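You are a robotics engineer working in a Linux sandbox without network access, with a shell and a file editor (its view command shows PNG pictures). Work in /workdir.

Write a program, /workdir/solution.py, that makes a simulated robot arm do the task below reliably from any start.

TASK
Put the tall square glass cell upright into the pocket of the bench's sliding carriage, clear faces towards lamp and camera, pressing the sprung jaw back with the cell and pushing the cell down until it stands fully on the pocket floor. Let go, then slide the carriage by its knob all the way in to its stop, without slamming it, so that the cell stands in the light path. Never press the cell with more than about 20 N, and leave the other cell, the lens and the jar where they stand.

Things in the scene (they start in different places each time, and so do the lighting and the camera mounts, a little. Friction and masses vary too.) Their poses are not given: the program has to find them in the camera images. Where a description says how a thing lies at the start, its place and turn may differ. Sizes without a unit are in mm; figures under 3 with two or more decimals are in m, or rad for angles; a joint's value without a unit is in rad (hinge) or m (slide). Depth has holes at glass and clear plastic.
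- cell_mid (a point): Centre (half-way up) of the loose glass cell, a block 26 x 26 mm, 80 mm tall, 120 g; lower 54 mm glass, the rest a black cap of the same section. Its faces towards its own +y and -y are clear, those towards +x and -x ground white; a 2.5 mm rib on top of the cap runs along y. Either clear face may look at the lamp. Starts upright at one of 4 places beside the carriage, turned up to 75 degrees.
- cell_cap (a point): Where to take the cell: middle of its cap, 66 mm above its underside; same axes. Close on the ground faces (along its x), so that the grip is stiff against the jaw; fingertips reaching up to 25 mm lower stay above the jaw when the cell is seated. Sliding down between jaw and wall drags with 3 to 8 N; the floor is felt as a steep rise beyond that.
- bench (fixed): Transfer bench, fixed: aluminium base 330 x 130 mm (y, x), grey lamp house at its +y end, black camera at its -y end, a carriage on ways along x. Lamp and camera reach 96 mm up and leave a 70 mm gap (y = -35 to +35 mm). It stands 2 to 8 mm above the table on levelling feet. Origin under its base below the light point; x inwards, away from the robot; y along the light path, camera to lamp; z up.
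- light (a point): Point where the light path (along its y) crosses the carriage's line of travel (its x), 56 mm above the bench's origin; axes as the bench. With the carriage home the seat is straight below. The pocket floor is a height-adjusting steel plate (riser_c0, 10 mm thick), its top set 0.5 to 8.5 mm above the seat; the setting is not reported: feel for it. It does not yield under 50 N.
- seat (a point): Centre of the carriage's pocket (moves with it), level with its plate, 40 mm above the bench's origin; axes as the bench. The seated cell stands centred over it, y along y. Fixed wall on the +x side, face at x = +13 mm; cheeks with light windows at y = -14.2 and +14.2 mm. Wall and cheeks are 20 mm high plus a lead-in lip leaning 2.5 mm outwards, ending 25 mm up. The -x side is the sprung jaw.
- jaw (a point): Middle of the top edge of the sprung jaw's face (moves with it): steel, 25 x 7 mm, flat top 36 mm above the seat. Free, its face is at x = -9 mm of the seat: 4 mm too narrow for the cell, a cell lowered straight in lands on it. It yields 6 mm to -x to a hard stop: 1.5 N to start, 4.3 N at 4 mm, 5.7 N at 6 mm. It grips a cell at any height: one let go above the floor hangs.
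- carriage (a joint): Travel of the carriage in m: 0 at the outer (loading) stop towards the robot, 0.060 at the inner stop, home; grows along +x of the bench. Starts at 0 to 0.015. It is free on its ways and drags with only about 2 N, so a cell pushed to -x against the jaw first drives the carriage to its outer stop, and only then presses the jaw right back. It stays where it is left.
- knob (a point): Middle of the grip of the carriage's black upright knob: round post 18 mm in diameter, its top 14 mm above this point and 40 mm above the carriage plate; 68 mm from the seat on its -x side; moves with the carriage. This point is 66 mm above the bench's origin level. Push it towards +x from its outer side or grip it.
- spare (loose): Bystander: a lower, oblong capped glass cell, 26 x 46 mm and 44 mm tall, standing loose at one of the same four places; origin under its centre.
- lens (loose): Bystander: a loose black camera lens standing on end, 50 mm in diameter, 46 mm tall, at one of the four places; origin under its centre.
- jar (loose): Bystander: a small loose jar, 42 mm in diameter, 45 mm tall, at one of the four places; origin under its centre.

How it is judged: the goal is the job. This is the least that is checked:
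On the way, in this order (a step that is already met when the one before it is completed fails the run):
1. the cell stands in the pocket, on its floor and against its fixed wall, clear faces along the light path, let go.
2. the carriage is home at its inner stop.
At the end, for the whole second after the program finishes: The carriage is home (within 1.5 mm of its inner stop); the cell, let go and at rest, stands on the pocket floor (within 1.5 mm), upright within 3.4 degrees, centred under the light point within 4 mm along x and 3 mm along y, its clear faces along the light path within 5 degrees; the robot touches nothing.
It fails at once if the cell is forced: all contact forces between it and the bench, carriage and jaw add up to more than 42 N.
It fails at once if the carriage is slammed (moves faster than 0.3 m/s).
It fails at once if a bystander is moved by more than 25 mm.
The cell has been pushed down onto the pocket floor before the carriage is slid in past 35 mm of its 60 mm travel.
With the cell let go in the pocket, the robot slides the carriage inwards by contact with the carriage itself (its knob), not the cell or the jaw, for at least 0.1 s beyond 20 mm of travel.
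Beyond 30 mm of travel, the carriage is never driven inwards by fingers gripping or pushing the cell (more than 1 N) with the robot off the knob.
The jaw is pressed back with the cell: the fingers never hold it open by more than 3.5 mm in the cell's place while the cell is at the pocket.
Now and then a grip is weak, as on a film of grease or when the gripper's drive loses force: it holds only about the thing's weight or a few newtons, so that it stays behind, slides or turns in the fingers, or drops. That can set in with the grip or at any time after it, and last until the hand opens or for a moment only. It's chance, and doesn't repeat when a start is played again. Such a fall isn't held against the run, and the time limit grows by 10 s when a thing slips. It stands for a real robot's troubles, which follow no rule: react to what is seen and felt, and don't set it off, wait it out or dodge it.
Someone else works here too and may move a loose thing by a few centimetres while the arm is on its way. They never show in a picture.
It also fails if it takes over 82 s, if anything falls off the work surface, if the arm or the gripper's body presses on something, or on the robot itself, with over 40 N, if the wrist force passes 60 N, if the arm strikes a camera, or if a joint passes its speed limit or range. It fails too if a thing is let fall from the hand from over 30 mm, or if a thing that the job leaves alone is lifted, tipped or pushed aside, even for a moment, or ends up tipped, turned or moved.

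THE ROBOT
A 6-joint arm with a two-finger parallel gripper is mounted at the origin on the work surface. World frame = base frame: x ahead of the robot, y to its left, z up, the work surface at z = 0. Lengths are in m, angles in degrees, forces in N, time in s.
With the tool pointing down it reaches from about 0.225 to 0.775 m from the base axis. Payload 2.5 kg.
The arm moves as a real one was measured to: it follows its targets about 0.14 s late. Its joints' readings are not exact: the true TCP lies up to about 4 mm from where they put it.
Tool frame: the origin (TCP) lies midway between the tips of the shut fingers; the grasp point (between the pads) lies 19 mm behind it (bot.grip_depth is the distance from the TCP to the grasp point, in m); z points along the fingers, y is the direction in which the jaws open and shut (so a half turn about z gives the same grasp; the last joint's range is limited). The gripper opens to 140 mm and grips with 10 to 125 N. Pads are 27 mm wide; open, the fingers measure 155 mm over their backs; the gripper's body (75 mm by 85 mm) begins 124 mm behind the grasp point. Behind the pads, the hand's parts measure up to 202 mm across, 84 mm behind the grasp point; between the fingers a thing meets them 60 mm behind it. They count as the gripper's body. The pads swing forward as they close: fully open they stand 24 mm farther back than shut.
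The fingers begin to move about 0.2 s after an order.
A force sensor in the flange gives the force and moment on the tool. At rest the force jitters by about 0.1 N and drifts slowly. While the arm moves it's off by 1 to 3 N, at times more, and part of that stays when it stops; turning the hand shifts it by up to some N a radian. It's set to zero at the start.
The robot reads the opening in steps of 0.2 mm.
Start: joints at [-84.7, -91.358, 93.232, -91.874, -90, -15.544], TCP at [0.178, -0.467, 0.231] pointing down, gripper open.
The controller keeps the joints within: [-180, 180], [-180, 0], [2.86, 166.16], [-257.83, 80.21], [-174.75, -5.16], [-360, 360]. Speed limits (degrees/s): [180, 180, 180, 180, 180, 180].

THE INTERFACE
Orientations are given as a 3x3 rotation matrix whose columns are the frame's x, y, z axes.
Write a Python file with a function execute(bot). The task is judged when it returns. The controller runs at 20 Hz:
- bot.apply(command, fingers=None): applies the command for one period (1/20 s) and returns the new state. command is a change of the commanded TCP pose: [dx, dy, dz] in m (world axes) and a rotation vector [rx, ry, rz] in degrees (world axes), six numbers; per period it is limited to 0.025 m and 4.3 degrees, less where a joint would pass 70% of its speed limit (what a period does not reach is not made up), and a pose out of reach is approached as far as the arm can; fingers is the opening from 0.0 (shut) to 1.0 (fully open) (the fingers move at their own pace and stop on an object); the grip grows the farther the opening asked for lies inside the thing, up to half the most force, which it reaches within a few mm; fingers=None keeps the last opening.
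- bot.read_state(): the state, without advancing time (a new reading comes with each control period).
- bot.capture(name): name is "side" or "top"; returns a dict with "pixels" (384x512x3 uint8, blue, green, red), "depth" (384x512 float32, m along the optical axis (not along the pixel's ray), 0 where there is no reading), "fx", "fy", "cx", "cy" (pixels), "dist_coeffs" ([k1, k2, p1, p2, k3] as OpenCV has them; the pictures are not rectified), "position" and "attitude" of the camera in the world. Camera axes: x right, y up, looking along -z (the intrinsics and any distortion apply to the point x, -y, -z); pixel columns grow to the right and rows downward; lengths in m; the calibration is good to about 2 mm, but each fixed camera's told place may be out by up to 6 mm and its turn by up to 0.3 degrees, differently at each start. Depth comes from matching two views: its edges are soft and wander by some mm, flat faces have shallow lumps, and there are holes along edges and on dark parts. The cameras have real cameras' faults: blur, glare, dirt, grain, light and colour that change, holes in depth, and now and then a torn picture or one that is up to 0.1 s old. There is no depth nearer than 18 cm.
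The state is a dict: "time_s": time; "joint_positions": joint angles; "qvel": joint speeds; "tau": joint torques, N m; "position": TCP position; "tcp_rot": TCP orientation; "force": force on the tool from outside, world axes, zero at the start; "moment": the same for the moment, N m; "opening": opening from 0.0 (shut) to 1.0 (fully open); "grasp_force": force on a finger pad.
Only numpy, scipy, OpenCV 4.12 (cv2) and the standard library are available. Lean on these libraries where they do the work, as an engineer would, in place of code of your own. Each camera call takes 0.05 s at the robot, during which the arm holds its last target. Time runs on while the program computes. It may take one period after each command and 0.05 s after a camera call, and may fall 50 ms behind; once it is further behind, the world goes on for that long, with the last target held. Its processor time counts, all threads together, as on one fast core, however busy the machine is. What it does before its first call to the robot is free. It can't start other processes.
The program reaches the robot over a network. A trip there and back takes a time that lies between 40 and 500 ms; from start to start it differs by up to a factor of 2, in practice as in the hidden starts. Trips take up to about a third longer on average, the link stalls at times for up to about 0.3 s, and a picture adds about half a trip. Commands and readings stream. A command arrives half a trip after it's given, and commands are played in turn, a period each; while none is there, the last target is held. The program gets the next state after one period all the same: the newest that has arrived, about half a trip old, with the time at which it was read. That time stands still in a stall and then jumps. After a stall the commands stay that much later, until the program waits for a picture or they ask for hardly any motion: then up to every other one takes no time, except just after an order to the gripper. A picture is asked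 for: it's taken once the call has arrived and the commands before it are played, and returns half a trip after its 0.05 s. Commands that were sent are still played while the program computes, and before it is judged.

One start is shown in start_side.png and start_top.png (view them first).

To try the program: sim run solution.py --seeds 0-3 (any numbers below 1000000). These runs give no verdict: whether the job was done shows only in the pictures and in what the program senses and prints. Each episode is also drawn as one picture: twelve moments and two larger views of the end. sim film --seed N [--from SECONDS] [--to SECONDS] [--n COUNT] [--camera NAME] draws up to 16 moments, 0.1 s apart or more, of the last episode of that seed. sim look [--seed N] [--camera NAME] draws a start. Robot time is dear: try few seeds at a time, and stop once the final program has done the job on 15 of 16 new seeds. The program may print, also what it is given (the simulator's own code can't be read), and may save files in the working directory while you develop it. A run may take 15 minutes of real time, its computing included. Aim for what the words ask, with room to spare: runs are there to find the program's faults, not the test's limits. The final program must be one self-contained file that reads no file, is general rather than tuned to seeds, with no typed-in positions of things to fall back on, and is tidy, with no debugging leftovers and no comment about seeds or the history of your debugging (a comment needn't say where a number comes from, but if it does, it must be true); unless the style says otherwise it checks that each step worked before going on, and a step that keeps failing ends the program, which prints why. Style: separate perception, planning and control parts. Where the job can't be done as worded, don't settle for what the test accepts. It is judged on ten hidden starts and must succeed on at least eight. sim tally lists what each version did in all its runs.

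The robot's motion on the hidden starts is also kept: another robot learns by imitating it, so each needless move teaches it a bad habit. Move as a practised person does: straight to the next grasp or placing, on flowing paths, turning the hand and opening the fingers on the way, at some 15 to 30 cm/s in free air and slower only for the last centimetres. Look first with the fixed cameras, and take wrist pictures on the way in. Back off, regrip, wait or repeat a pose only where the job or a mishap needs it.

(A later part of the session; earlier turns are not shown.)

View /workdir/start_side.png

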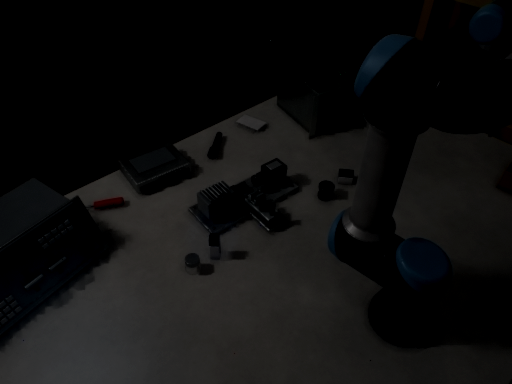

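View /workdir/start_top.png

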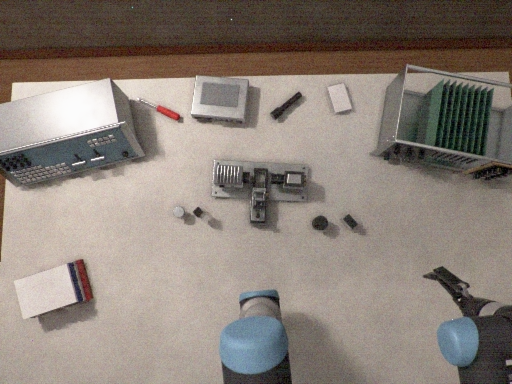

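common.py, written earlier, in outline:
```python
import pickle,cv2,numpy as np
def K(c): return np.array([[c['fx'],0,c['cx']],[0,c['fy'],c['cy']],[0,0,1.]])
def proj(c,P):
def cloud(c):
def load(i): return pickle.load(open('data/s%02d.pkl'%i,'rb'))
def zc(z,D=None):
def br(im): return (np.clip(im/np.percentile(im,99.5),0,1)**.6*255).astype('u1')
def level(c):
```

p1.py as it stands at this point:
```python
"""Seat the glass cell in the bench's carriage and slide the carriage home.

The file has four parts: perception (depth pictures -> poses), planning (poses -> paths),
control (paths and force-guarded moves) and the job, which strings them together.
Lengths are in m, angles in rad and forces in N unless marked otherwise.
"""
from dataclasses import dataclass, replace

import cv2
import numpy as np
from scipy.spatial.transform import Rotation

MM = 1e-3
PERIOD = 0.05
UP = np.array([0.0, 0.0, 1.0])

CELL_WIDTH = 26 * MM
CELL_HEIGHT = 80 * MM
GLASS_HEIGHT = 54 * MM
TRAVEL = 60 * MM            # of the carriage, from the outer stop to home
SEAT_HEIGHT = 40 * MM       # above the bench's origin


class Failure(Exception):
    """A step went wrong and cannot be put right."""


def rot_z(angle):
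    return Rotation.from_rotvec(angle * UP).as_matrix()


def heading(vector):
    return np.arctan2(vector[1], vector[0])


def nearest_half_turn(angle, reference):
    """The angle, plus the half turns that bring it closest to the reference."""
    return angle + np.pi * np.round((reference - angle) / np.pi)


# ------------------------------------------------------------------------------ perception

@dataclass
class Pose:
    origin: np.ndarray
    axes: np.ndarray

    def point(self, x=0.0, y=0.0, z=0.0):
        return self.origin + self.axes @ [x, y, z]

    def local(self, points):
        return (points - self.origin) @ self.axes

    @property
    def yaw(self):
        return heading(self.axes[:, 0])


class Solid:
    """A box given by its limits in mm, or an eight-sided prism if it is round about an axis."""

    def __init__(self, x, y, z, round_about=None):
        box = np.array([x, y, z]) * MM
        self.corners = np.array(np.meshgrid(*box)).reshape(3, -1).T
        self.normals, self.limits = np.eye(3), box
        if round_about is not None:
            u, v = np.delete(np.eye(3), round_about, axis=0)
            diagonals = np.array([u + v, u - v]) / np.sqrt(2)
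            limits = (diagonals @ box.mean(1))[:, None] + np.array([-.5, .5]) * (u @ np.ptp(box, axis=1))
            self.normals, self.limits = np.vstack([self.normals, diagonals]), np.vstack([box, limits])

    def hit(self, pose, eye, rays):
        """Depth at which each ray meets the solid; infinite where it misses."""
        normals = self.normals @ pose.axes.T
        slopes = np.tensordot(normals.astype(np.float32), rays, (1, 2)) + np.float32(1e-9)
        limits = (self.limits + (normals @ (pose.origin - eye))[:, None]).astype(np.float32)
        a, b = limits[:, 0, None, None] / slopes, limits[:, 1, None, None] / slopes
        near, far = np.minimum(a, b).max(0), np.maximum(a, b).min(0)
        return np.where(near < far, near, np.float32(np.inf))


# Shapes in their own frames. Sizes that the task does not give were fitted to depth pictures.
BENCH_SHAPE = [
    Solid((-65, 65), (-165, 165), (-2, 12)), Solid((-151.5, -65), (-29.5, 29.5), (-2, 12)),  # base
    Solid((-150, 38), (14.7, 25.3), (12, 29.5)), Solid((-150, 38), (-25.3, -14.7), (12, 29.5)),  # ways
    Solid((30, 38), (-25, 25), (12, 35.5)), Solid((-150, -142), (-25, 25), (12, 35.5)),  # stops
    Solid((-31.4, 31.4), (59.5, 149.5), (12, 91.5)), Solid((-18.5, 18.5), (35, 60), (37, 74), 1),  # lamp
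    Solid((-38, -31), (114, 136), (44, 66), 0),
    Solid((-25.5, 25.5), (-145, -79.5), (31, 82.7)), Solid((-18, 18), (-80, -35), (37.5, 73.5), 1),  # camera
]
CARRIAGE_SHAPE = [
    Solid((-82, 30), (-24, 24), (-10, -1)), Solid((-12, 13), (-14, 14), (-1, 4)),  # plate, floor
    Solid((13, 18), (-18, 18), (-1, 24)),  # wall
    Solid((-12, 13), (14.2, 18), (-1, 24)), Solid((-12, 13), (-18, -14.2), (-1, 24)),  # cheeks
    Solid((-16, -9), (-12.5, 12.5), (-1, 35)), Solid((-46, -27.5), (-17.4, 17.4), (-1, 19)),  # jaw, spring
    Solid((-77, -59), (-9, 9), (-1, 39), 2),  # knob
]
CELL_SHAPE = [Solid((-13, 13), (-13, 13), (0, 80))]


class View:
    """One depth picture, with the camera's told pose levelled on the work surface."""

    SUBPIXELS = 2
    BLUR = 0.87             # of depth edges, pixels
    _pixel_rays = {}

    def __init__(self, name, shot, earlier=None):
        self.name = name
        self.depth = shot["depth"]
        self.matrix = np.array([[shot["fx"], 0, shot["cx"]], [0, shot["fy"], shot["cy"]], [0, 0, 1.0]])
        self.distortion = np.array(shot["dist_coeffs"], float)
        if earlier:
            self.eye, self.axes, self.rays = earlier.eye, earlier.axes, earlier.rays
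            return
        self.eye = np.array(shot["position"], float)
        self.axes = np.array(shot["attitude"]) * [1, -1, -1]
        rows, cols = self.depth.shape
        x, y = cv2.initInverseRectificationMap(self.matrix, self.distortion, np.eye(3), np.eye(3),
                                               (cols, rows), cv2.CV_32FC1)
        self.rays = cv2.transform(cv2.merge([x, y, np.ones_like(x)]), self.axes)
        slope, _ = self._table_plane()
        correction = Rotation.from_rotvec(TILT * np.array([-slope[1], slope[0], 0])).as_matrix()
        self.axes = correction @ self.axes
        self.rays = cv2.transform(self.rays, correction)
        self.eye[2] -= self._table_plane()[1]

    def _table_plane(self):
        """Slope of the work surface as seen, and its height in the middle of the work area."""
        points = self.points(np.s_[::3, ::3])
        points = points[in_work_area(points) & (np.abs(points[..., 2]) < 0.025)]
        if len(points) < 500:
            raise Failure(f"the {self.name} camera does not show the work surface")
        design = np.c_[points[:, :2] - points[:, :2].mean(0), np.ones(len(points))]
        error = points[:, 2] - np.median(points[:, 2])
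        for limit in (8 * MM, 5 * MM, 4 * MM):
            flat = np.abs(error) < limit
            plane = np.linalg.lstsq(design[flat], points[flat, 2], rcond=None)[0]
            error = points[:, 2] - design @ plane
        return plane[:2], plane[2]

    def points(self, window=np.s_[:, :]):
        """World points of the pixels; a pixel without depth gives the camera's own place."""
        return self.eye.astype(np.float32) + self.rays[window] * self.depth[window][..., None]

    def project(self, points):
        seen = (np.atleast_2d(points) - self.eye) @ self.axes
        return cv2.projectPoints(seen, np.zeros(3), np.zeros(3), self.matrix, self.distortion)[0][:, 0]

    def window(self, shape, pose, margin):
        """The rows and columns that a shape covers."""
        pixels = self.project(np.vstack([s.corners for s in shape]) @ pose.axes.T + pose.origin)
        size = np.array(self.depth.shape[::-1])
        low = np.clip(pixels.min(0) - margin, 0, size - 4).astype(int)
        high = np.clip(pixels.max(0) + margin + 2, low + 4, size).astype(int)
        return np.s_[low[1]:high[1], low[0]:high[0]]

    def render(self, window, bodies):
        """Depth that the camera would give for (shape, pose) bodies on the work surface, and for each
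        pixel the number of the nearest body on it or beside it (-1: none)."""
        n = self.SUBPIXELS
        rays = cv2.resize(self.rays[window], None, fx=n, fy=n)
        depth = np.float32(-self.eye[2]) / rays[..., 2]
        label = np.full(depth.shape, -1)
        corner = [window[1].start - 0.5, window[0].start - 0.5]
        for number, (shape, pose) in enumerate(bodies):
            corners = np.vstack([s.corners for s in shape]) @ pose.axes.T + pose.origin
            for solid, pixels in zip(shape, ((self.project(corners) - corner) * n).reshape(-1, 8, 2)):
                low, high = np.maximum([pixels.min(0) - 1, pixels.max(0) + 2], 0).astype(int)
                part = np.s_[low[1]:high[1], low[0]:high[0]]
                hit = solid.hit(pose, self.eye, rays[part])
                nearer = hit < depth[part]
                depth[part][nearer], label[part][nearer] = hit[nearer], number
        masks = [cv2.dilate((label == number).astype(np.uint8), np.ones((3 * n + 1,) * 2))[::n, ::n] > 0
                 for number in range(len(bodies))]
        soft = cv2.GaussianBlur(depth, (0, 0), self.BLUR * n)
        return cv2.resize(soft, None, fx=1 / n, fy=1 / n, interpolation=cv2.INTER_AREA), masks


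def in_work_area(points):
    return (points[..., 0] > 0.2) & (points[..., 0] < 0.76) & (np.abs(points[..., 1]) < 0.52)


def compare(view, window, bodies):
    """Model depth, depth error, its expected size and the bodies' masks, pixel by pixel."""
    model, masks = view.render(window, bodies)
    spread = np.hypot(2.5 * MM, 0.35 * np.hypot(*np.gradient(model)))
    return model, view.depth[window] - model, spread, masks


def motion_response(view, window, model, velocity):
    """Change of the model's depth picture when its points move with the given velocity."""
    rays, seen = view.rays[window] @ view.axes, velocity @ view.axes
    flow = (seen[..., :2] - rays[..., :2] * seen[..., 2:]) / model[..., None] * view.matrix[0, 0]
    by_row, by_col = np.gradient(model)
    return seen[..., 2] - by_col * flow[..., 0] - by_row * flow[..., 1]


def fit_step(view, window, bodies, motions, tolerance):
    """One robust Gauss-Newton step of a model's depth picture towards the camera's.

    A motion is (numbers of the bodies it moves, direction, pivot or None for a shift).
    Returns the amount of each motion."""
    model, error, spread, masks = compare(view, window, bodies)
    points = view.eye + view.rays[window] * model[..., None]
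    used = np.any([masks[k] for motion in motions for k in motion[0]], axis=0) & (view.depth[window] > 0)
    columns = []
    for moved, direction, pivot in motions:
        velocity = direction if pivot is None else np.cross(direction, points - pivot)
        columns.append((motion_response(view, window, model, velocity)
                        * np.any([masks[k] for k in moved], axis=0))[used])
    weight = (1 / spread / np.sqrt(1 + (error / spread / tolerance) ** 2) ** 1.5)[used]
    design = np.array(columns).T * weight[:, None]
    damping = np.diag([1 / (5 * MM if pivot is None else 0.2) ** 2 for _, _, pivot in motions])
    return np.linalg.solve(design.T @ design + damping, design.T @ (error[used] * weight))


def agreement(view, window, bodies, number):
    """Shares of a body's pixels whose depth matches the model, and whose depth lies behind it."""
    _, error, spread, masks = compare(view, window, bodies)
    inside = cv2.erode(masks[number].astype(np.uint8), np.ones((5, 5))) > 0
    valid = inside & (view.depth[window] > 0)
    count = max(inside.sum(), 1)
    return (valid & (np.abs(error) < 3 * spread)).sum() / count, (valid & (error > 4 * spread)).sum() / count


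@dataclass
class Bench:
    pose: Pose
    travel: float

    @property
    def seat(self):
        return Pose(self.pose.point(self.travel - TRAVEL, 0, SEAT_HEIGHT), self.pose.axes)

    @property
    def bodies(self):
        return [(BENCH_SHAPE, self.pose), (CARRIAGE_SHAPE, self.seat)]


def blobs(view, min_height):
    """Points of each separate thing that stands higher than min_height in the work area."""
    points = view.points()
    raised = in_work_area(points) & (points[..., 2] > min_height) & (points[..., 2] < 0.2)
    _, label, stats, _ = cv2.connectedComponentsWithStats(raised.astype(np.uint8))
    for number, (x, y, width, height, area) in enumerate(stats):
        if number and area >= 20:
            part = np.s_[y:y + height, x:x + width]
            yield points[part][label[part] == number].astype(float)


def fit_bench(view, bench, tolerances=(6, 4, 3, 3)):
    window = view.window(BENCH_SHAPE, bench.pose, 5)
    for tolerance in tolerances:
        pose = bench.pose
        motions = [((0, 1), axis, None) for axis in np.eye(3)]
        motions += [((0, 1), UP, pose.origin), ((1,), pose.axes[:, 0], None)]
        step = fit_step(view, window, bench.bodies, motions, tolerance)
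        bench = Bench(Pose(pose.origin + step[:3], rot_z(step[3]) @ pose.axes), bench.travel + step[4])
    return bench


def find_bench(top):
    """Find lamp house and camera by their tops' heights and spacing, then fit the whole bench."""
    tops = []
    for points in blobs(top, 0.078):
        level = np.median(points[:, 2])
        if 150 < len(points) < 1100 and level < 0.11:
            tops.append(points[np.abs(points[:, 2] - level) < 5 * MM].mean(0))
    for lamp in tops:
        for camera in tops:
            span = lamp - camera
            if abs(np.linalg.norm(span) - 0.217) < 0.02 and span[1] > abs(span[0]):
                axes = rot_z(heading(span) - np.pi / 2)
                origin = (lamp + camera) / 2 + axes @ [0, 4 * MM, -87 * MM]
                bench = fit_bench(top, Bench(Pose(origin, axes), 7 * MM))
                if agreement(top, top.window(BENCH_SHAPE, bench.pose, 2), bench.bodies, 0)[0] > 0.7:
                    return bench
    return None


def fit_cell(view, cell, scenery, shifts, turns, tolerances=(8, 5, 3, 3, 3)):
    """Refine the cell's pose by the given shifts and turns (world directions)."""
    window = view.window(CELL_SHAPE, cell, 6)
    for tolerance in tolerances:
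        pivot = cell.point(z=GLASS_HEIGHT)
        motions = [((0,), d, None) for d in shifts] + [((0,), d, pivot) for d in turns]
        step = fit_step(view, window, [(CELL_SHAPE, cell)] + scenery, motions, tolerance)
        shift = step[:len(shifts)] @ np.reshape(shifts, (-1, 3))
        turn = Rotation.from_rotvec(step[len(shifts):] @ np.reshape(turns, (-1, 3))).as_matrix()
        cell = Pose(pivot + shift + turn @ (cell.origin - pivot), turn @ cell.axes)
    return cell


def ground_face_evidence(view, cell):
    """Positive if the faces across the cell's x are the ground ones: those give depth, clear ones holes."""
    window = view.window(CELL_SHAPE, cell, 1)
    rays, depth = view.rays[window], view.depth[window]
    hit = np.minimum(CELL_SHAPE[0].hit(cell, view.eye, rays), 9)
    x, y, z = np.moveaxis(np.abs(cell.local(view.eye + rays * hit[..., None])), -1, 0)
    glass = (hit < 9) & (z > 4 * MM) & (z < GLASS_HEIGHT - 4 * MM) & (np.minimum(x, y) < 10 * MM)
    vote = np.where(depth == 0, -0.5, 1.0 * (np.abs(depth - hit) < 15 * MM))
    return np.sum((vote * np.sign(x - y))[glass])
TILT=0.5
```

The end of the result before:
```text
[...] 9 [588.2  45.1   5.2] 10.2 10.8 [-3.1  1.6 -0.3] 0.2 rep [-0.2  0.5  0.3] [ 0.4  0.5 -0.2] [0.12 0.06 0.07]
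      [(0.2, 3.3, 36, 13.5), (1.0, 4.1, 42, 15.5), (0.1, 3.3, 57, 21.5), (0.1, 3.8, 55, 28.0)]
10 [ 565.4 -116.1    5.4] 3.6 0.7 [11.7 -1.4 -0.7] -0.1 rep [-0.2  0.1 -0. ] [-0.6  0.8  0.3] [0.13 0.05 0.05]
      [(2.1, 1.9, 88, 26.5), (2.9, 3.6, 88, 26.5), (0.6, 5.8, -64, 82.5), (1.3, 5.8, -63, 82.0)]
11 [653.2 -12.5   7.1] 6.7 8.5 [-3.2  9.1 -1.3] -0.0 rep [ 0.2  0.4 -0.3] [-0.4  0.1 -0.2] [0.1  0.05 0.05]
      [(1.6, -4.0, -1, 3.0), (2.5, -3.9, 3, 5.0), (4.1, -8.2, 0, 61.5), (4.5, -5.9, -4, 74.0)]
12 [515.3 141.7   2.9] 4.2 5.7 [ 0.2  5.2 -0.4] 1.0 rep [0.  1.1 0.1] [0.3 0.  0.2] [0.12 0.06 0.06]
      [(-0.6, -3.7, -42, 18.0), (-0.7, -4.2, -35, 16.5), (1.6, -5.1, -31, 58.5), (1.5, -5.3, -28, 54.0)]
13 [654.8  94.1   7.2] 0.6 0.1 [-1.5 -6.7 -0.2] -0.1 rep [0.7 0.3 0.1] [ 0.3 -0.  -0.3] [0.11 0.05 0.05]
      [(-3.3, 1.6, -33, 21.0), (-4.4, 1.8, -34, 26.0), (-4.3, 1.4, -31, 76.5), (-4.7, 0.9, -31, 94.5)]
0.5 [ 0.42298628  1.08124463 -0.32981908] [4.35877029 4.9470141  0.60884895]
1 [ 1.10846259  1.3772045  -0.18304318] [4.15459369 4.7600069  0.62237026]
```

```bash
cd /workdir; python3 - <<'E'
s=open('p1.py').read()
s=s.replace("TILT=0.5\n",'''

def match_cap(view, cell, yaws):
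    """Match the black cap's outline, at each yaw, to the grey picture near the cell.

    Returns each yaw's score (a log-likelihood) and the place where it matches best."""
    zoom, reach = 4, 3
    window = view.window([Solid((-15, 15), (-15, 15), (54, 80), 2)], Pose(cell.origin, np.eye(3)), reach + 2)
    picture = cv2.resize(view.grey[window].astype(np.float32), None, fx=zoom, fy=zoom, interpolation=cv2.INTER_CUBIC)
    corner = np.array([window[1].start, window[0].start]) - 0.5
    per_metre = (view.project(cell.origin + 0.067 * UP + np.eye(3)[:2] * MM) - view.project(cell.origin + 0.067 * UP)) / MM
    scores, places = [], []
    for yaw in yaws:
        outline = (view.project(CAP.corners @ rot_z(yaw).T + cell.origin) - corner) * zoom - 0.5
        drawn = np.full(picture.shape, 255, np.uint8)
        cv2.fillConvexPoly(drawn, cv2.convexHull(np.int32(outline * 16)), 0, cv2.LINE_8, 4)
        drawn = cv2.GaussianBlur(drawn.astype(np.float32), (0, 0), 0.6 * zoom)
        edge = reach * zoom
        match = cv2.matchTemplate(picture, drawn[edge:-edge, edge:-edge], cv2.TM_CCOEFF_NORMED)
        _, best, _, place = cv2.minMaxLoc(match)
        scores.append(-np.log(1.001 - max(best, 0) ** 2))
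        places.append(cell.origin + [*np.linalg.solve(per_metre.T, (np.array(place) - edge) / zoom), 0])
    return np.array(scores), np.array(places)
''').replace("TILT *","0.75 *").replace('''        self.depth = shot["depth"]
''','''        self.depth = shot["depth"]
        self.grey = cv2.cvtColor(shot["pixels"], cv2.COLOR_BGR2GRAY)
''').replace("CELL_SHAPE = [","CAP = Solid((-13, 13), (-13, 13), (54, 80))\nCELL_SHAPE = [").replace("    _pixel_rays = {}\n","")
open('p1.py','w').write(s)
E
cat > t1.py <<'E'
import p1,time
from p1 import *
from common import load,findcell
yaws=np.radians(np.arange(0,90,3))
for i in range(14):
    d=load(i)
    T=View(*d[0]);S=View(*d[1]); b=find_bench(T); s=fit_bench(S,b,(10,8,5,3,3))
    for q in blobs(T,.06):
        if len(q)<130 and .07<np.median(q[:,2])<.085: p=q[q[:,2]>.068].mean(0)*[1,1,0]
    o=[]
    for v,bb in((T,b),(View(*d[2],T),b),(S,s),(View(*d[3],S),s)):
        p0=p+(bb.pose.origin-b.pose.origin)*[1,1,0];t0=time.process_time()
        sc,pl=match_cap(v,Pose(p0,np.eye(3)),yaws); k=sc.argmax(); c=Pose(pl[k],rot_z(yaws[k]));t=time.process_time()-t0
        ev=ground_face_evidence(v,c); c2=fit_cell(v,c,bb.bodies,np.eye(3)[:2],[])
        o.append('%5.1f %5.1f (%4.1f %4.1f) yaw%4d ev%3d sc%.1f/%.1f'%(*(c.origin-p0)[:2]*1e3,*(c2.origin-c.origin)[:2]*1e3,round(np.degrees(nearest_half_turn(c.yaw+(ev<0)*np.pi/2,0))),abs(ev),sc.max(),np.ptp(sc)))
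    print('%2d'%i,' | '.join(o),round(t,3))
E
export OMP_NUM_THREADS=1; python3 t1.py
```

```text
 0  10.0  -5.0 (-0.8  1.5) yaw   0 ev  1 sc0.0/0.0 |  10.0  -5.0 (-0.3  2.7) yaw   0 ev  2 sc0.0/0.0 |  11.3   1.1 ( 2.9 -6.4) yaw -87 ev  1 sc0.5/0.1 |  11.3   1.1 ( 3.8 -7.0) yaw -87 ev 10 sc0.5/0.1 0.271
 1   3.3  -2.7 (-2.9  0.4) yaw -36 ev 15 sc1.5/0.3 |   3.3  -2.7 (-2.1  1.1) yaw -36 ev 17 sc1.5/0.3 |   4.6 -11.2 (-5.3  8.0) yaw -72 ev 14 sc1.1/0.2 |   4.6 -11.2 (-4.3  5.7) yaw -72 ev 24 sc1.1/0.2 0.185
 2   0.8   0.9 (-0.4  0.8) yaw -27 ev  5 sc1.9/0.8 |   0.8   0.9 (-0.1  1.9) yaw -27 ev  5 sc2.0/0.8 |   0.0   0.0 (-0.2  0.3) yaw -27 ev 81 sc2.3/1.3 |   0.0   0.0 (-0.2  0.1) yaw -27 ev 84 sc2.3/1.3 0.184
 3   1.6   3.5 (-0.6 -0.8) yaw  69 ev 14 sc1.5/0.4 |   1.6   3.5 (-1.4  0.2) yaw  69 ev 15 sc1.5/0.4 |  -1.7   4.8 (-0.9 -0.6) yaw  66 ev 47 sc0.4/0.1 |  -1.7   4.8 (-1.1 -0.1) yaw  66 ev 44 sc0.4/0.1 0.178
 4  -1.6  -3.4 ( 2.5 -0.2) yaw  57 ev 17 sc1.4/0.4 |  -1.6  -3.4 ( 2.3  0.9) yaw  57 ev 19 sc1.3/0.4 |   0.0  -4.1 ( 2.2  0.6) yaw  48 ev 40 sc1.8/0.4 |   0.0  -4.1 ( 2.8 -1.4) yaw  48 ev 42 sc1.8/0.4 0.141
 5   0.8  -4.2 (-0.7  1.0) yaw -51 ev 17 sc1.7/0.4 |   0.8  -4.2 (-0.8  2.2) yaw -51 ev  7 sc1.7/0.4 |  -0.2  -3.5 ( 0.7  1.5) yaw -57 ev  8 sc1.9/0.7 |  -0.2  -3.5 ( 0.5  0.4) yaw -57 ev  7 sc1.9/0.7 0.162
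 6  10.1  -2.1 (-5.6  2.5) yaw  36 ev  2 sc0.1/0.0 | -10.3   8.8 ( 3.7 -2.0) yaw   6 ev  1 sc0.1/0.0 |  11.8   0.2 ( 1.6 -2.7) yaw -66 ev 16 sc0.4/0.1 |  11.8   0.2 ( 0.6 -3.0) yaw -66 ev 18 sc0.4/0.1 0.179
 7  10.0   2.7 (-2.0 -1.4) yaw   0 ev  0 sc0.1/0.0 |  10.0   2.7 (-4.7  0.2) yaw   0 ev  0 sc0.1/0.0 |  12.0   0.1 ( 0.6 -3.1) yaw -57 ev 27 sc0.3/0.1 |  12.0   0.1 ( 1.0 -0.3) yaw -57 ev 24 sc0.3/0.1 0.177
 8  10.1  -1.4 (-3.6  0.9) yaw  27 ev  1 sc0.0/0.0 |  10.1  -1.4 (-2.7  1.6) yaw  27 ev  1 sc0.0/0.0 |   8.1   3.9 ( 3.8 -6.0) yaw -63 ev 44 sc0.2/0.0 |   8.1   3.9 ( 2.7 -5.9) yaw -63 ev 53 sc0.2/0.0 0.195
 9   1.7   2.5 (-1.4  0.9) yaw  27 ev  6 sc1.9/0.5 |   1.7   2.5 (-0.6  1.3) yaw  30 ev 11 sc1.9/0.4 |  -1.0   3.2 ( 1.7 -0.7) yaw  42 ev 52 sc1.4/0.3 |  -1.0   3.2 ( 1.5  0.2) yaw  42 ev 48 sc1.4/0.3 0.214
10   1.7   2.6 (-1.1 -0.9) yaw -84 ev 24 sc1.9/0.5 |   1.7   2.6 (-0.6  0.6) yaw -84 ev 24 sc2.0/0.6 |  -1.5   5.4 ( 0.7  0.2) yaw -87 ev 70 sc1.5/0.3 |  -0.5   5.4 ( 0.5  0.5) yaw -87 ev 68 sc2.1/0.6 0.188
11   3.5  -3.3 (-2.3  1.6) yaw  -3 ev  1 sc1.8/0.5 |   3.5  -3.3 (-1.6  1.6) yaw  -3 ev  2 sc1.8/0.5 |   2.7  -1.8 ( 0.6 -3.8) yaw  -6 ev 71 sc1.5/0.5 |   2.7  -1.8 ( 0.9 -2.0) yaw  -6 ev 72 sc1.6/0.5 0.172
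12   0.0  -0.8 ( 0.4 -1.4) yaw -42 ev 17 sc0.9/0.1 |   0.0  -0.8 ( 0.1 -2.0) yaw -42 ev 17 sc0.9/0.1 |  13.3  -3.4 (-10.8 -0.5) yaw -24 ev 38 sc0.4/0.1 |  12.6  -2.5 (-10.0 -1.5) yaw -24 ev 46 sc0.4/0.1 0.151
13  -1.7  -0.9 ( 2.2  3.6) yaw -57 ev 20 sc0.9/0.1 |  -1.7  -0.9 ( 1.0  3.6) yaw -57 ev 18 sc0.9/0.1 |  -1.8   2.7 ( 0.9 -0.1) yaw -30 ev 82 sc1.0/0.4 |  -1.8   2.7 ( 0.6 -0.7) yaw -30 ev 97 sc1.0/0.4 0.202
```

```bash
cd /workdir; python3 - <<'E'
s=open('t1.py').read()
s=s.replace("if len(q)<130 and","if 50<len(q)<130 and np.linalg.norm(b.seat.local(q.mean(0))[:2]-[-.03,0])>.06 and").replace("for i in range(14):","ims=[]\nfor i in range(14):")
s=s.replace("        o.append(","""        if len(o)%2==0:
            u=v.project(c.point(z=.06))[0].astype(int)-14; im=cv2.resize(cv2.cvtColor(br(v.grey[u[1]:u[1]+28,u[0]:u[0]+28]),8),None,fx=9,fy=9,interpolation=cv2.INTER_CUBIC)
            cv2.polylines(im,[cv2.convexHull(np.int32((v.project(CAP.corners@c.axes.T+c.origin)-u+.5)*9))],True,(0,0,255)); ims.append(im)
        o.append(""").replace("findcell","br")+"\ncv2.imwrite('pics/a.png',np.vstack([np.hstack((ims+ims)[k:k+6]) for k in range(0,30,6)]))\n"
open('t1.py','w').write(s)
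E
export OMP_NUM_THREADS=1; python3 -m cProfile -s tottime t1.py | head -30
```

View /workdir/pics/a.png

```text
 0   1.7   1.7 (-0.7  0.8) yaw   9 ev 19 sc1.5/0.3 |   1.7   1.7 (-0.7  2.0) yaw   9 ev 19 sc1.5/0.3 |  -0.7   2.5 ( 0.3 -1.1) yaw  12 ev109 sc1.5/0.4 |  -0.7   2.5 ( 1.0 -0.9) yaw  12 ev109 sc1.5/0.4 0.26
 1   3.3  -2.7 (-2.9  0.4) yaw -36 ev 15 sc1.5/0.3 |   3.3  -2.7 (-2.1  1.1) yaw -36 ev 17 sc1.5/0.3 |   4.6 -11.2 (-5.3  8.0) yaw -72 ev 14 sc1.1/0.2 |   4.6 -11.2 (-4.3  5.7) yaw -72 ev 24 sc1.1/0.2 0.151
 2   0.8   0.9 (-0.4  0.8) yaw -27 ev  5 sc1.9/0.8 |   0.8   0.9 (-0.1  1.9) yaw -27 ev  5 sc2.0/0.8 |   0.0   0.0 (-0.2  0.3) yaw -27 ev 81 sc2.3/1.3 |   0.0   0.0 (-0.2  0.1) yaw -27 ev 84 sc2.3/1.3 0.241
 3   1.6   3.5 (-0.6 -0.8) yaw  69 ev 14 sc1.5/0.4 |   1.6   3.5 (-1.4  0.2) yaw  69 ev 15 sc1.5/0.4 |  -1.7   4.8 (-0.9 -0.6) yaw  66 ev 47 sc0.4/0.1 |  -1.7   4.8 (-1.1 -0.1) yaw  66 ev 44 sc0.4/0.1 0.181
 4  -1.6  -3.4 ( 2.5 -0.2) yaw  57 ev 17 sc1.4/0.4 |  -1.6  -3.4 ( 2.3  0.9) yaw  57 ev 19 sc1.3/0.4 |   0.0  -4.1 ( 2.2  0.6) yaw  48 ev 40 sc1.8/0.4 |   0.0  -4.1 ( 2.8 -1.4) yaw  48 ev 42 sc1.8/0.4 0.147
 5   0.8  -4.2 (-0.7  1.0) yaw -51 ev 17 sc1.7/0.4 |   0.8  -4.2 (-0.8  2.2) yaw -51 ev  7 sc1.7/0.4 |  -0.2  -3.5 ( 0.7  1.5) yaw -57 ev  8 sc1.9/0.7 |  -0.2  -3.5 ( 0.5  0.4) yaw -57 ev  7 sc1.9/0.7 0.193
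 6  -0.0   0.8 ( 1.4 -1.6) yaw  87 ev  2 sc2.0/0.7 |  -0.0   0.8 ( 1.8 -1.3) yaw  87 ev  1 sc2.0/0.7 |  -1.8   3.1 ( 2.8 -2.9) yaw -63 ev 35 sc1.7/0.3 |  -1.8   3.1 ( 4.1 -2.5) yaw -63 ev 44 sc1.7/0.3 0.171
 7   2.6  -0.9 (-1.2 -1.3) yaw  51 ev  5 sc2.0/0.7 |   2.6  -0.9 (-0.5  0.0) yaw  51 ev  8 sc2.0/0.6 |   0.8  -0.9 (-1.3  2.5) yaw  45 ev 36 sc2.2/0.8 |   0.8  -0.9 (-1.9  2.3) yaw  45 ev 35 sc2.5/1.0 0.168
 8 -10.0 -10.3 ( 2.2 -3.6) yaw -87 ev  2 sc0.0/0.0 | -10.0 -10.3 ( 2.0 -2.4) yaw -78 ev  1 sc0.0/0.0 |  -2.5   2.8 ( 8.5 -8.8) yaw  90 ev  3 sc-0.0/0.0 |  -3.8   6.7 (11.1 -11.0) yaw  90 ev  7 sc-0.0/0.0 0.151
 9   1.7   2.5 (-1.4  0.9) yaw  27 ev  6 sc1.9/0.5 |   1.7   2.5 (-0.6  1.3) yaw  30 ev 11 sc1.9/0.4 |  -1.0   3.2 ( 1.7 -0.7) yaw  42 ev 52 sc1.4/0.3 |  -1.0   3.2 ( 1.5  0.2) yaw  42 ev 48 sc1.4/0.3 0.214
10   1.7   2.6 (-1.1 -0.9) yaw -84 ev 24 sc1.9/0.5 |   1.7   2.6 (-0.6  0.6) yaw -84 ev 24 sc2.0/0.6 |  -1.5   5.4 ( 0.7  0.2) yaw -87 ev 70 sc1.5/0.3 |  -0.5   5.4 ( 0.5  0.5) yaw -87 ev 68 sc2.1/0.6 0.196
11   3.5  -3.3 (-2.3  1.6) yaw  -3 ev  1 sc1.8/0.5 |   3.5  -3.3 (-1.6  1.6) yaw  -3 ev  2 sc1.8/0.5 |   2.7  -1.8 ( 0.6 -3.8) yaw  -6 ev 71 sc1.5/0.5 |   2.7  -1.8 ( 0.9 -2.0) yaw  -6 ev 72 sc1.6/0.5 0.157
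12   0.0  -0.8 ( 0.4 -1.4) yaw -42 ev 17 sc0.9/0.1 |   0.0  -0.8 ( 0.1 -2.0) yaw -42 ev 17 sc0.9/0.1 |  13.3  -3.4 (-10.8 -0.5) yaw -24 ev 38 sc0.4/0.1 |  12.6  -2.5 (-10.0 -1.5) yaw -24 ev 46 sc0.4/0.1 0.187
13  -1.7  -0.9 ( 2.2  3.6) yaw -57 ev 20 sc0.9/0.1 |  -1.7  -0.9 ( 1.0  3.6) yaw -57 ev 18 sc0.9/0.1 |  -1.8   2.7 ( 0.9 -0.1) yaw -30 ev 82 sc1.0/0.4 |  -1.8   2.7 ( 0.6 -0.7) yaw -30 ev 97 sc1.0/0.4 0.258
         1130380 function calls (1115709 primitive calls) in 15.082 seconds

   Ordered by: internal time

   ncalls  tottime  percall  cumtime  percall filename:lineno(function)
     1680    7.894    0.005    7.894    0.005 {matchTemplate}
       28    1.390    0.050    1.390    0.050 {initInverseRectificationMap}
     3178    0.667    0.000    0.667    0.000 {projectPoints}
     8316    0.373    0.000    0.790    0.000 p1.py:72(hit)
      420    0.366    0.001    1.742    0.004 p1.py:159(render)
     1190    0.332    0.000    0.454    0.000 p1.py:192(motion_response)
       56    0.330    0.006    9.306    0.166 p1.py:307(match_cap)
     2100    0.202    0.000    0.202    0.000 {GaussianBlur}
      406    0.188    0.000    2.544    0.006 p1.py:200(fit_step)
       84    0.159    0.002    0.160    0.002 p1.py:143(points)
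     8316    0.156    0.000    0.306    0.000 numeric.py:1002(tensordot)
```

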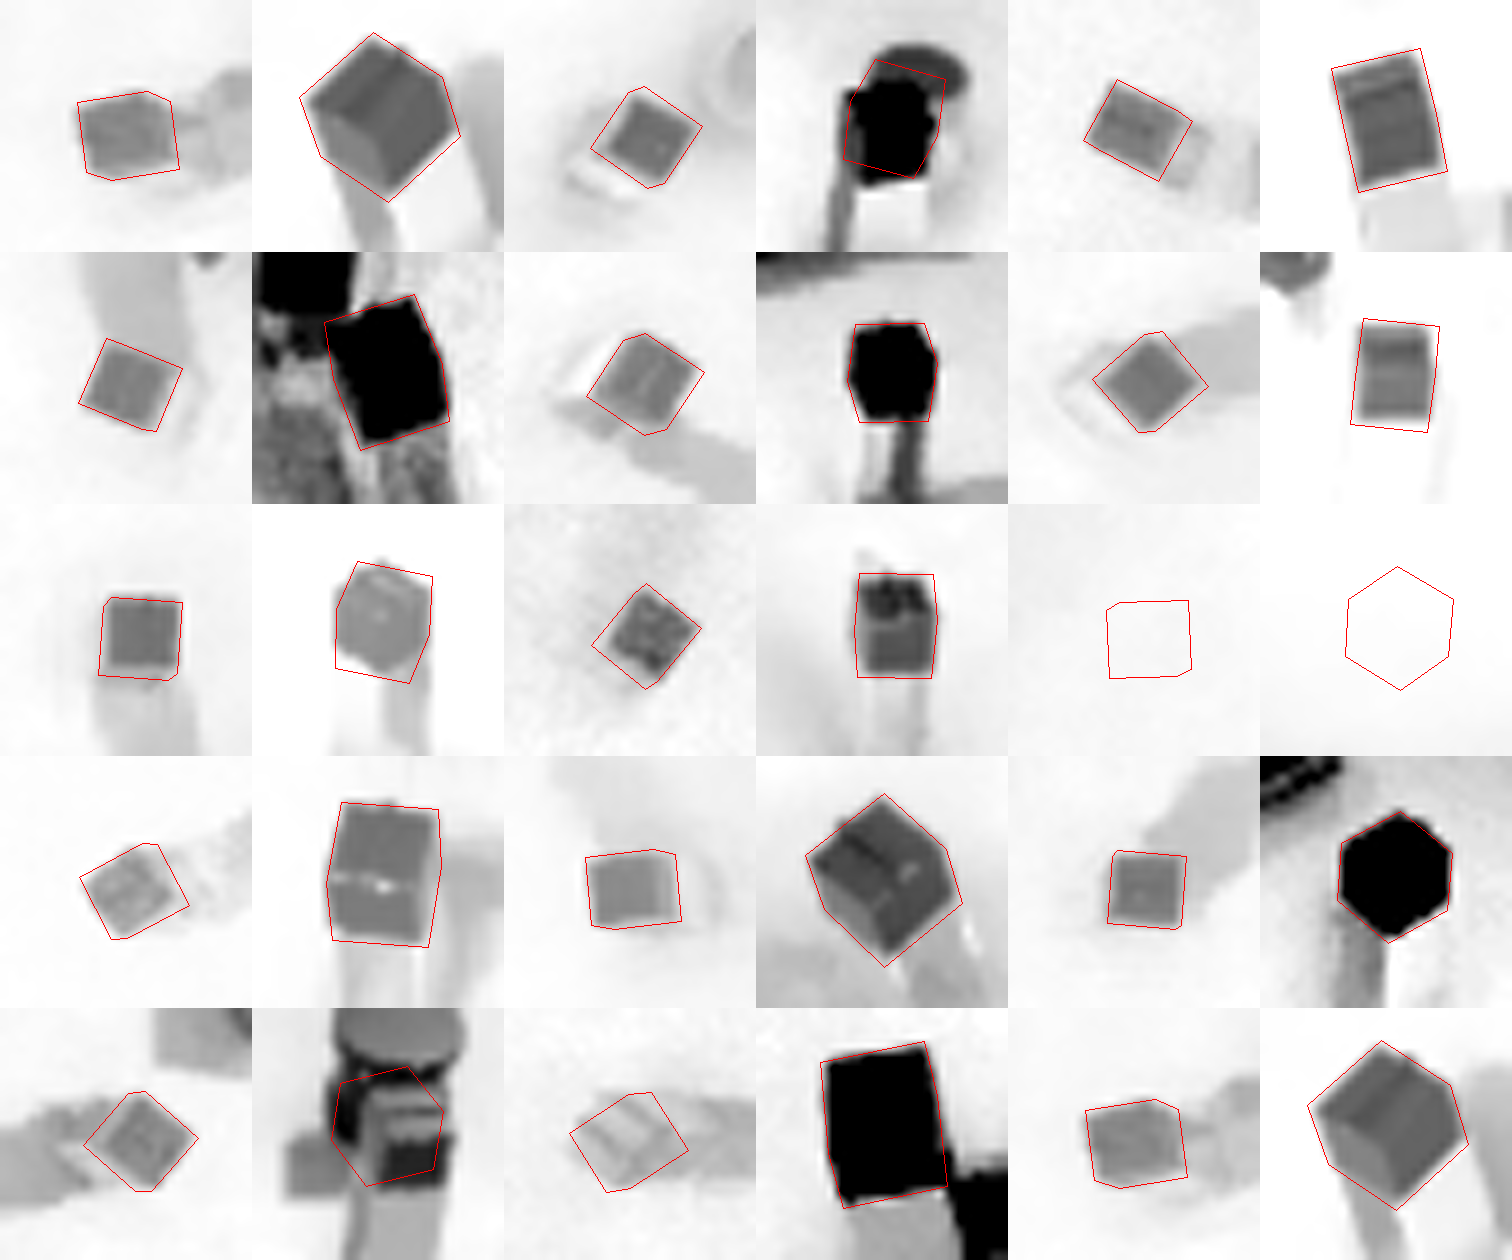

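```bash
cd /workdir; python3 - <<'E'
s=open('p1.py').read()
s=s[:s.index("def match_cap")]+'''def match_cap(view, origin, yaws):
    """Match the black cap's outline, at each yaw, to the edges in the grey picture near a place.

    Returns each yaw's score and the place where it matches best."""
    window = view.window(CELL_SHAPE, Pose(origin, np.eye(3)), 9)
    grey = cv2.GaussianBlur(view.grey[window].astype(np.float32), (0, 0), 0.5)
    edges = cv2.merge([cv2.Scharr(grey, -1, 1, 0), cv2.Scharr(grey, -1, 0, 1)]) / (32 * np.percentile(grey, 80) + 1)
    edges /= (np.linalg.norm(edges, axis=2, keepdims=True) + 0.1)
    shifts = np.mgrid[-6:7, -6:7, 0:1].reshape(3, -1).T * MM
    centre = origin + 0.067 * UP
    offsets = view.project(centre + shifts) - view.project(centre) - [window[1].start, window[0].start]
    corners = view.project(np.vstack([CAP.corners @ rot_z(yaw).T for yaw in yaws]) + origin)
    share = np.linspace(0.15, 0.85, 6)[:, None, None]
    scores, places = [], []
    for pixels in corners.reshape(-1, 8, 2).astype(np.float32):
        hull = cv2.convexHull(pixels)[:, 0]
        sides = np.roll(hull, -1, axis=0) - hull
        samples = ((hull + share * sides).reshape(-1, 2) + offsets[:, None]).astype(np.float32)
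        edge = cv2.remap(edges, samples, None, cv2.INTER_LINEAR)
        dx, dy = np.tile(sides, (len(share), 1)).T
        outward, along = edge[..., 0] * dy - edge[..., 1] * dx, edge[..., 0] * dx + edge[..., 1] * dy
        score = (outward - np.abs(along)).sum(1) / np.hypot(dx, dy).sum()
        scores.append(score.max())
        places.append(origin + shifts[score.argmax()])
    return np.array(scores), np.array(places)
'''
s=s.replace("CAP = Solid((-13, 13), (-13, 13), (54, 80))","CAP = Solid((-12.5, 12.5), (-12.5, 12.5), (55, 79))")
s=s.replace('''        x, y = cv2.initInverseRectificationMap(self.matrix, self.distortion, np.eye(3), np.eye(3),
                                               (cols, rows), cv2.CV_32FC1)
        self.rays = cv2.transform(cv2.merge([x, y, np.ones_like(x)]), self.axes)
''','''        coarse = np.dstack(np.meshgrid(np.arange(1.5, cols, 4), np.arange(1.5, rows, 4))).astype(np.float32)
        flat = cv2.undistortPoints(coarse.reshape(-1, 1, 2), self.matrix, self.distortion).reshape(coarse.shape)
        self.rays = cv2.resize(cv2.transform(flat, self.axes), (cols, rows))
''')
open('p1.py','w').write(s)
s=open('t1.py').read()
s=s.replace("Pose(p0,np.eye(3))","p0").replace("np.linalg.norm(b.seat.local(q.mean(0))[:2]-[-.03,0])>.06","abs(b.pose.local(q.mean(0))[1])>.04 and b.pose.local(q.mean(0))[0]<-.05 or 50<len(q)<130 and abs(b.pose.local(q.mean(0))[1])>.18").replace("        if 50<","        if (50<").replace(">.18 and",">.18) and").replace("%.1f/%.1f","%.2f/%.2f").replace("for q in","p=None\n    for q in").replace("p=q[q","print(len(q),end=' ');p=q[q")
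open('t1.py','w').write(s)
E
export OMP_NUM_THREADS=1; python3  t1.py | head -30
```

View /workdir/pics/a.png

```text
66  0   2.0   3.0 (-0.9 -0.3) yaw  15 ev 26 sc0.51/0.28 |   2.0   3.0 (-1.1  0.8) yaw  15 ev 26 sc0.51/0.28 |   0.0   2.0 (-0.4 -0.6) yaw  15 ev107 sc0.60/0.38 |   0.0   2.0 ( 0.4 -0.5) yaw  15 ev107 sc0.60/0.38 0.022
65  1   2.0  -3.0 (-1.6  0.6) yaw -33 ev 19 sc0.54/0.38 |   2.0  -3.0 (-0.9  1.3) yaw -30 ev 16 sc0.55/0.39 |   2.0  -2.0 (-2.1 -1.0) yaw -36 ev 75 sc0.49/0.19 |   2.0  -2.0 (-0.9 -3.3) yaw -33 ev 55 sc0.49/0.20 0.018
56  2   1.0   2.0 (-0.3 -0.0) yaw -21 ev 10 sc0.57/0.41 |   1.0   2.0 (-0.1  0.7) yaw -21 ev 10 sc0.57/0.40 |   1.0   0.0 (-1.0  0.2) yaw -24 ev 83 sc0.66/0.44 |   1.0   0.0 (-1.2 -0.0) yaw -24 ev 85 sc0.66/0.44 0.02
52  3   1.0   4.0 (-0.0 -1.4) yaw  69 ev 14 sc0.52/0.35 |   1.0   4.0 (-0.7 -0.3) yaw  69 ev 14 sc0.51/0.35 |  -2.0   4.0 (-0.3  0.1) yaw  69 ev 54 sc0.51/0.29 |  -2.0   4.0 (-0.7  0.6) yaw  69 ev 55 sc0.50/0.29 0.021
71  4   0.0  -4.0 ( 0.9  0.4) yaw  60 ev 23 sc0.50/0.37 |   0.0  -4.0 ( 0.6  1.4) yaw  60 ev 23 sc0.50/0.36 |   1.0  -5.0 ( 1.2  1.2) yaw  57 ev 52 sc0.60/0.24 |   1.0  -5.0 ( 1.5 -0.6) yaw  57 ev 52 sc0.60/0.24 0.023
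65  5   0.0  -3.0 ( 0.2 -0.2) yaw -48 ev 21 sc0.53/0.30 |   0.0  -3.0 (-0.2  0.8) yaw -48 ev 15 sc0.53/0.30 |   1.0  -4.0 (-1.0  0.6) yaw -48 ev 12 sc0.62/0.35 |   1.0  -4.0 (-1.5 -0.1) yaw -48 ev 12 sc0.62/0.35 0.027
59  6   2.0   1.0 (-0.6 -1.8) yaw  90 ev  8 sc0.56/0.40 |   2.0   1.0 (-0.4 -1.3) yaw  90 ev  7 sc0.56/0.41 |   0.0   2.0 ( 1.4 -2.5) yaw  90 ev 69 sc0.54/0.27 |   0.0   2.0 ( 2.4 -2.0) yaw  90 ev 79 sc0.54/0.27 0.009
55  7   2.0  -2.0 (-0.6 -0.3) yaw  57 ev 10 sc0.55/0.35 |   3.0  -3.0 (-1.0  2.2) yaw  57 ev  9 sc0.56/0.36 |   2.0  -1.0 (-2.0  2.2) yaw  54 ev 41 sc0.61/0.23 |   2.0  -1.0 (-2.8  1.7) yaw  54 ev 38 sc0.60/0.23 0.011
Traceback (most recent call last):
  File "/workdir/t1.py", line 14, in <module>
    p0=p+(bb.pose.origin-b.pose.origin)*[1,1,0];t0=time.process_time()
       ~^~~~~~~~~~~~~~~~~~~~~~~~~~~~~~~~~~~~~~~
TypeError: unsupported operand type(s) for +: 'NoneType' and 'float'
```

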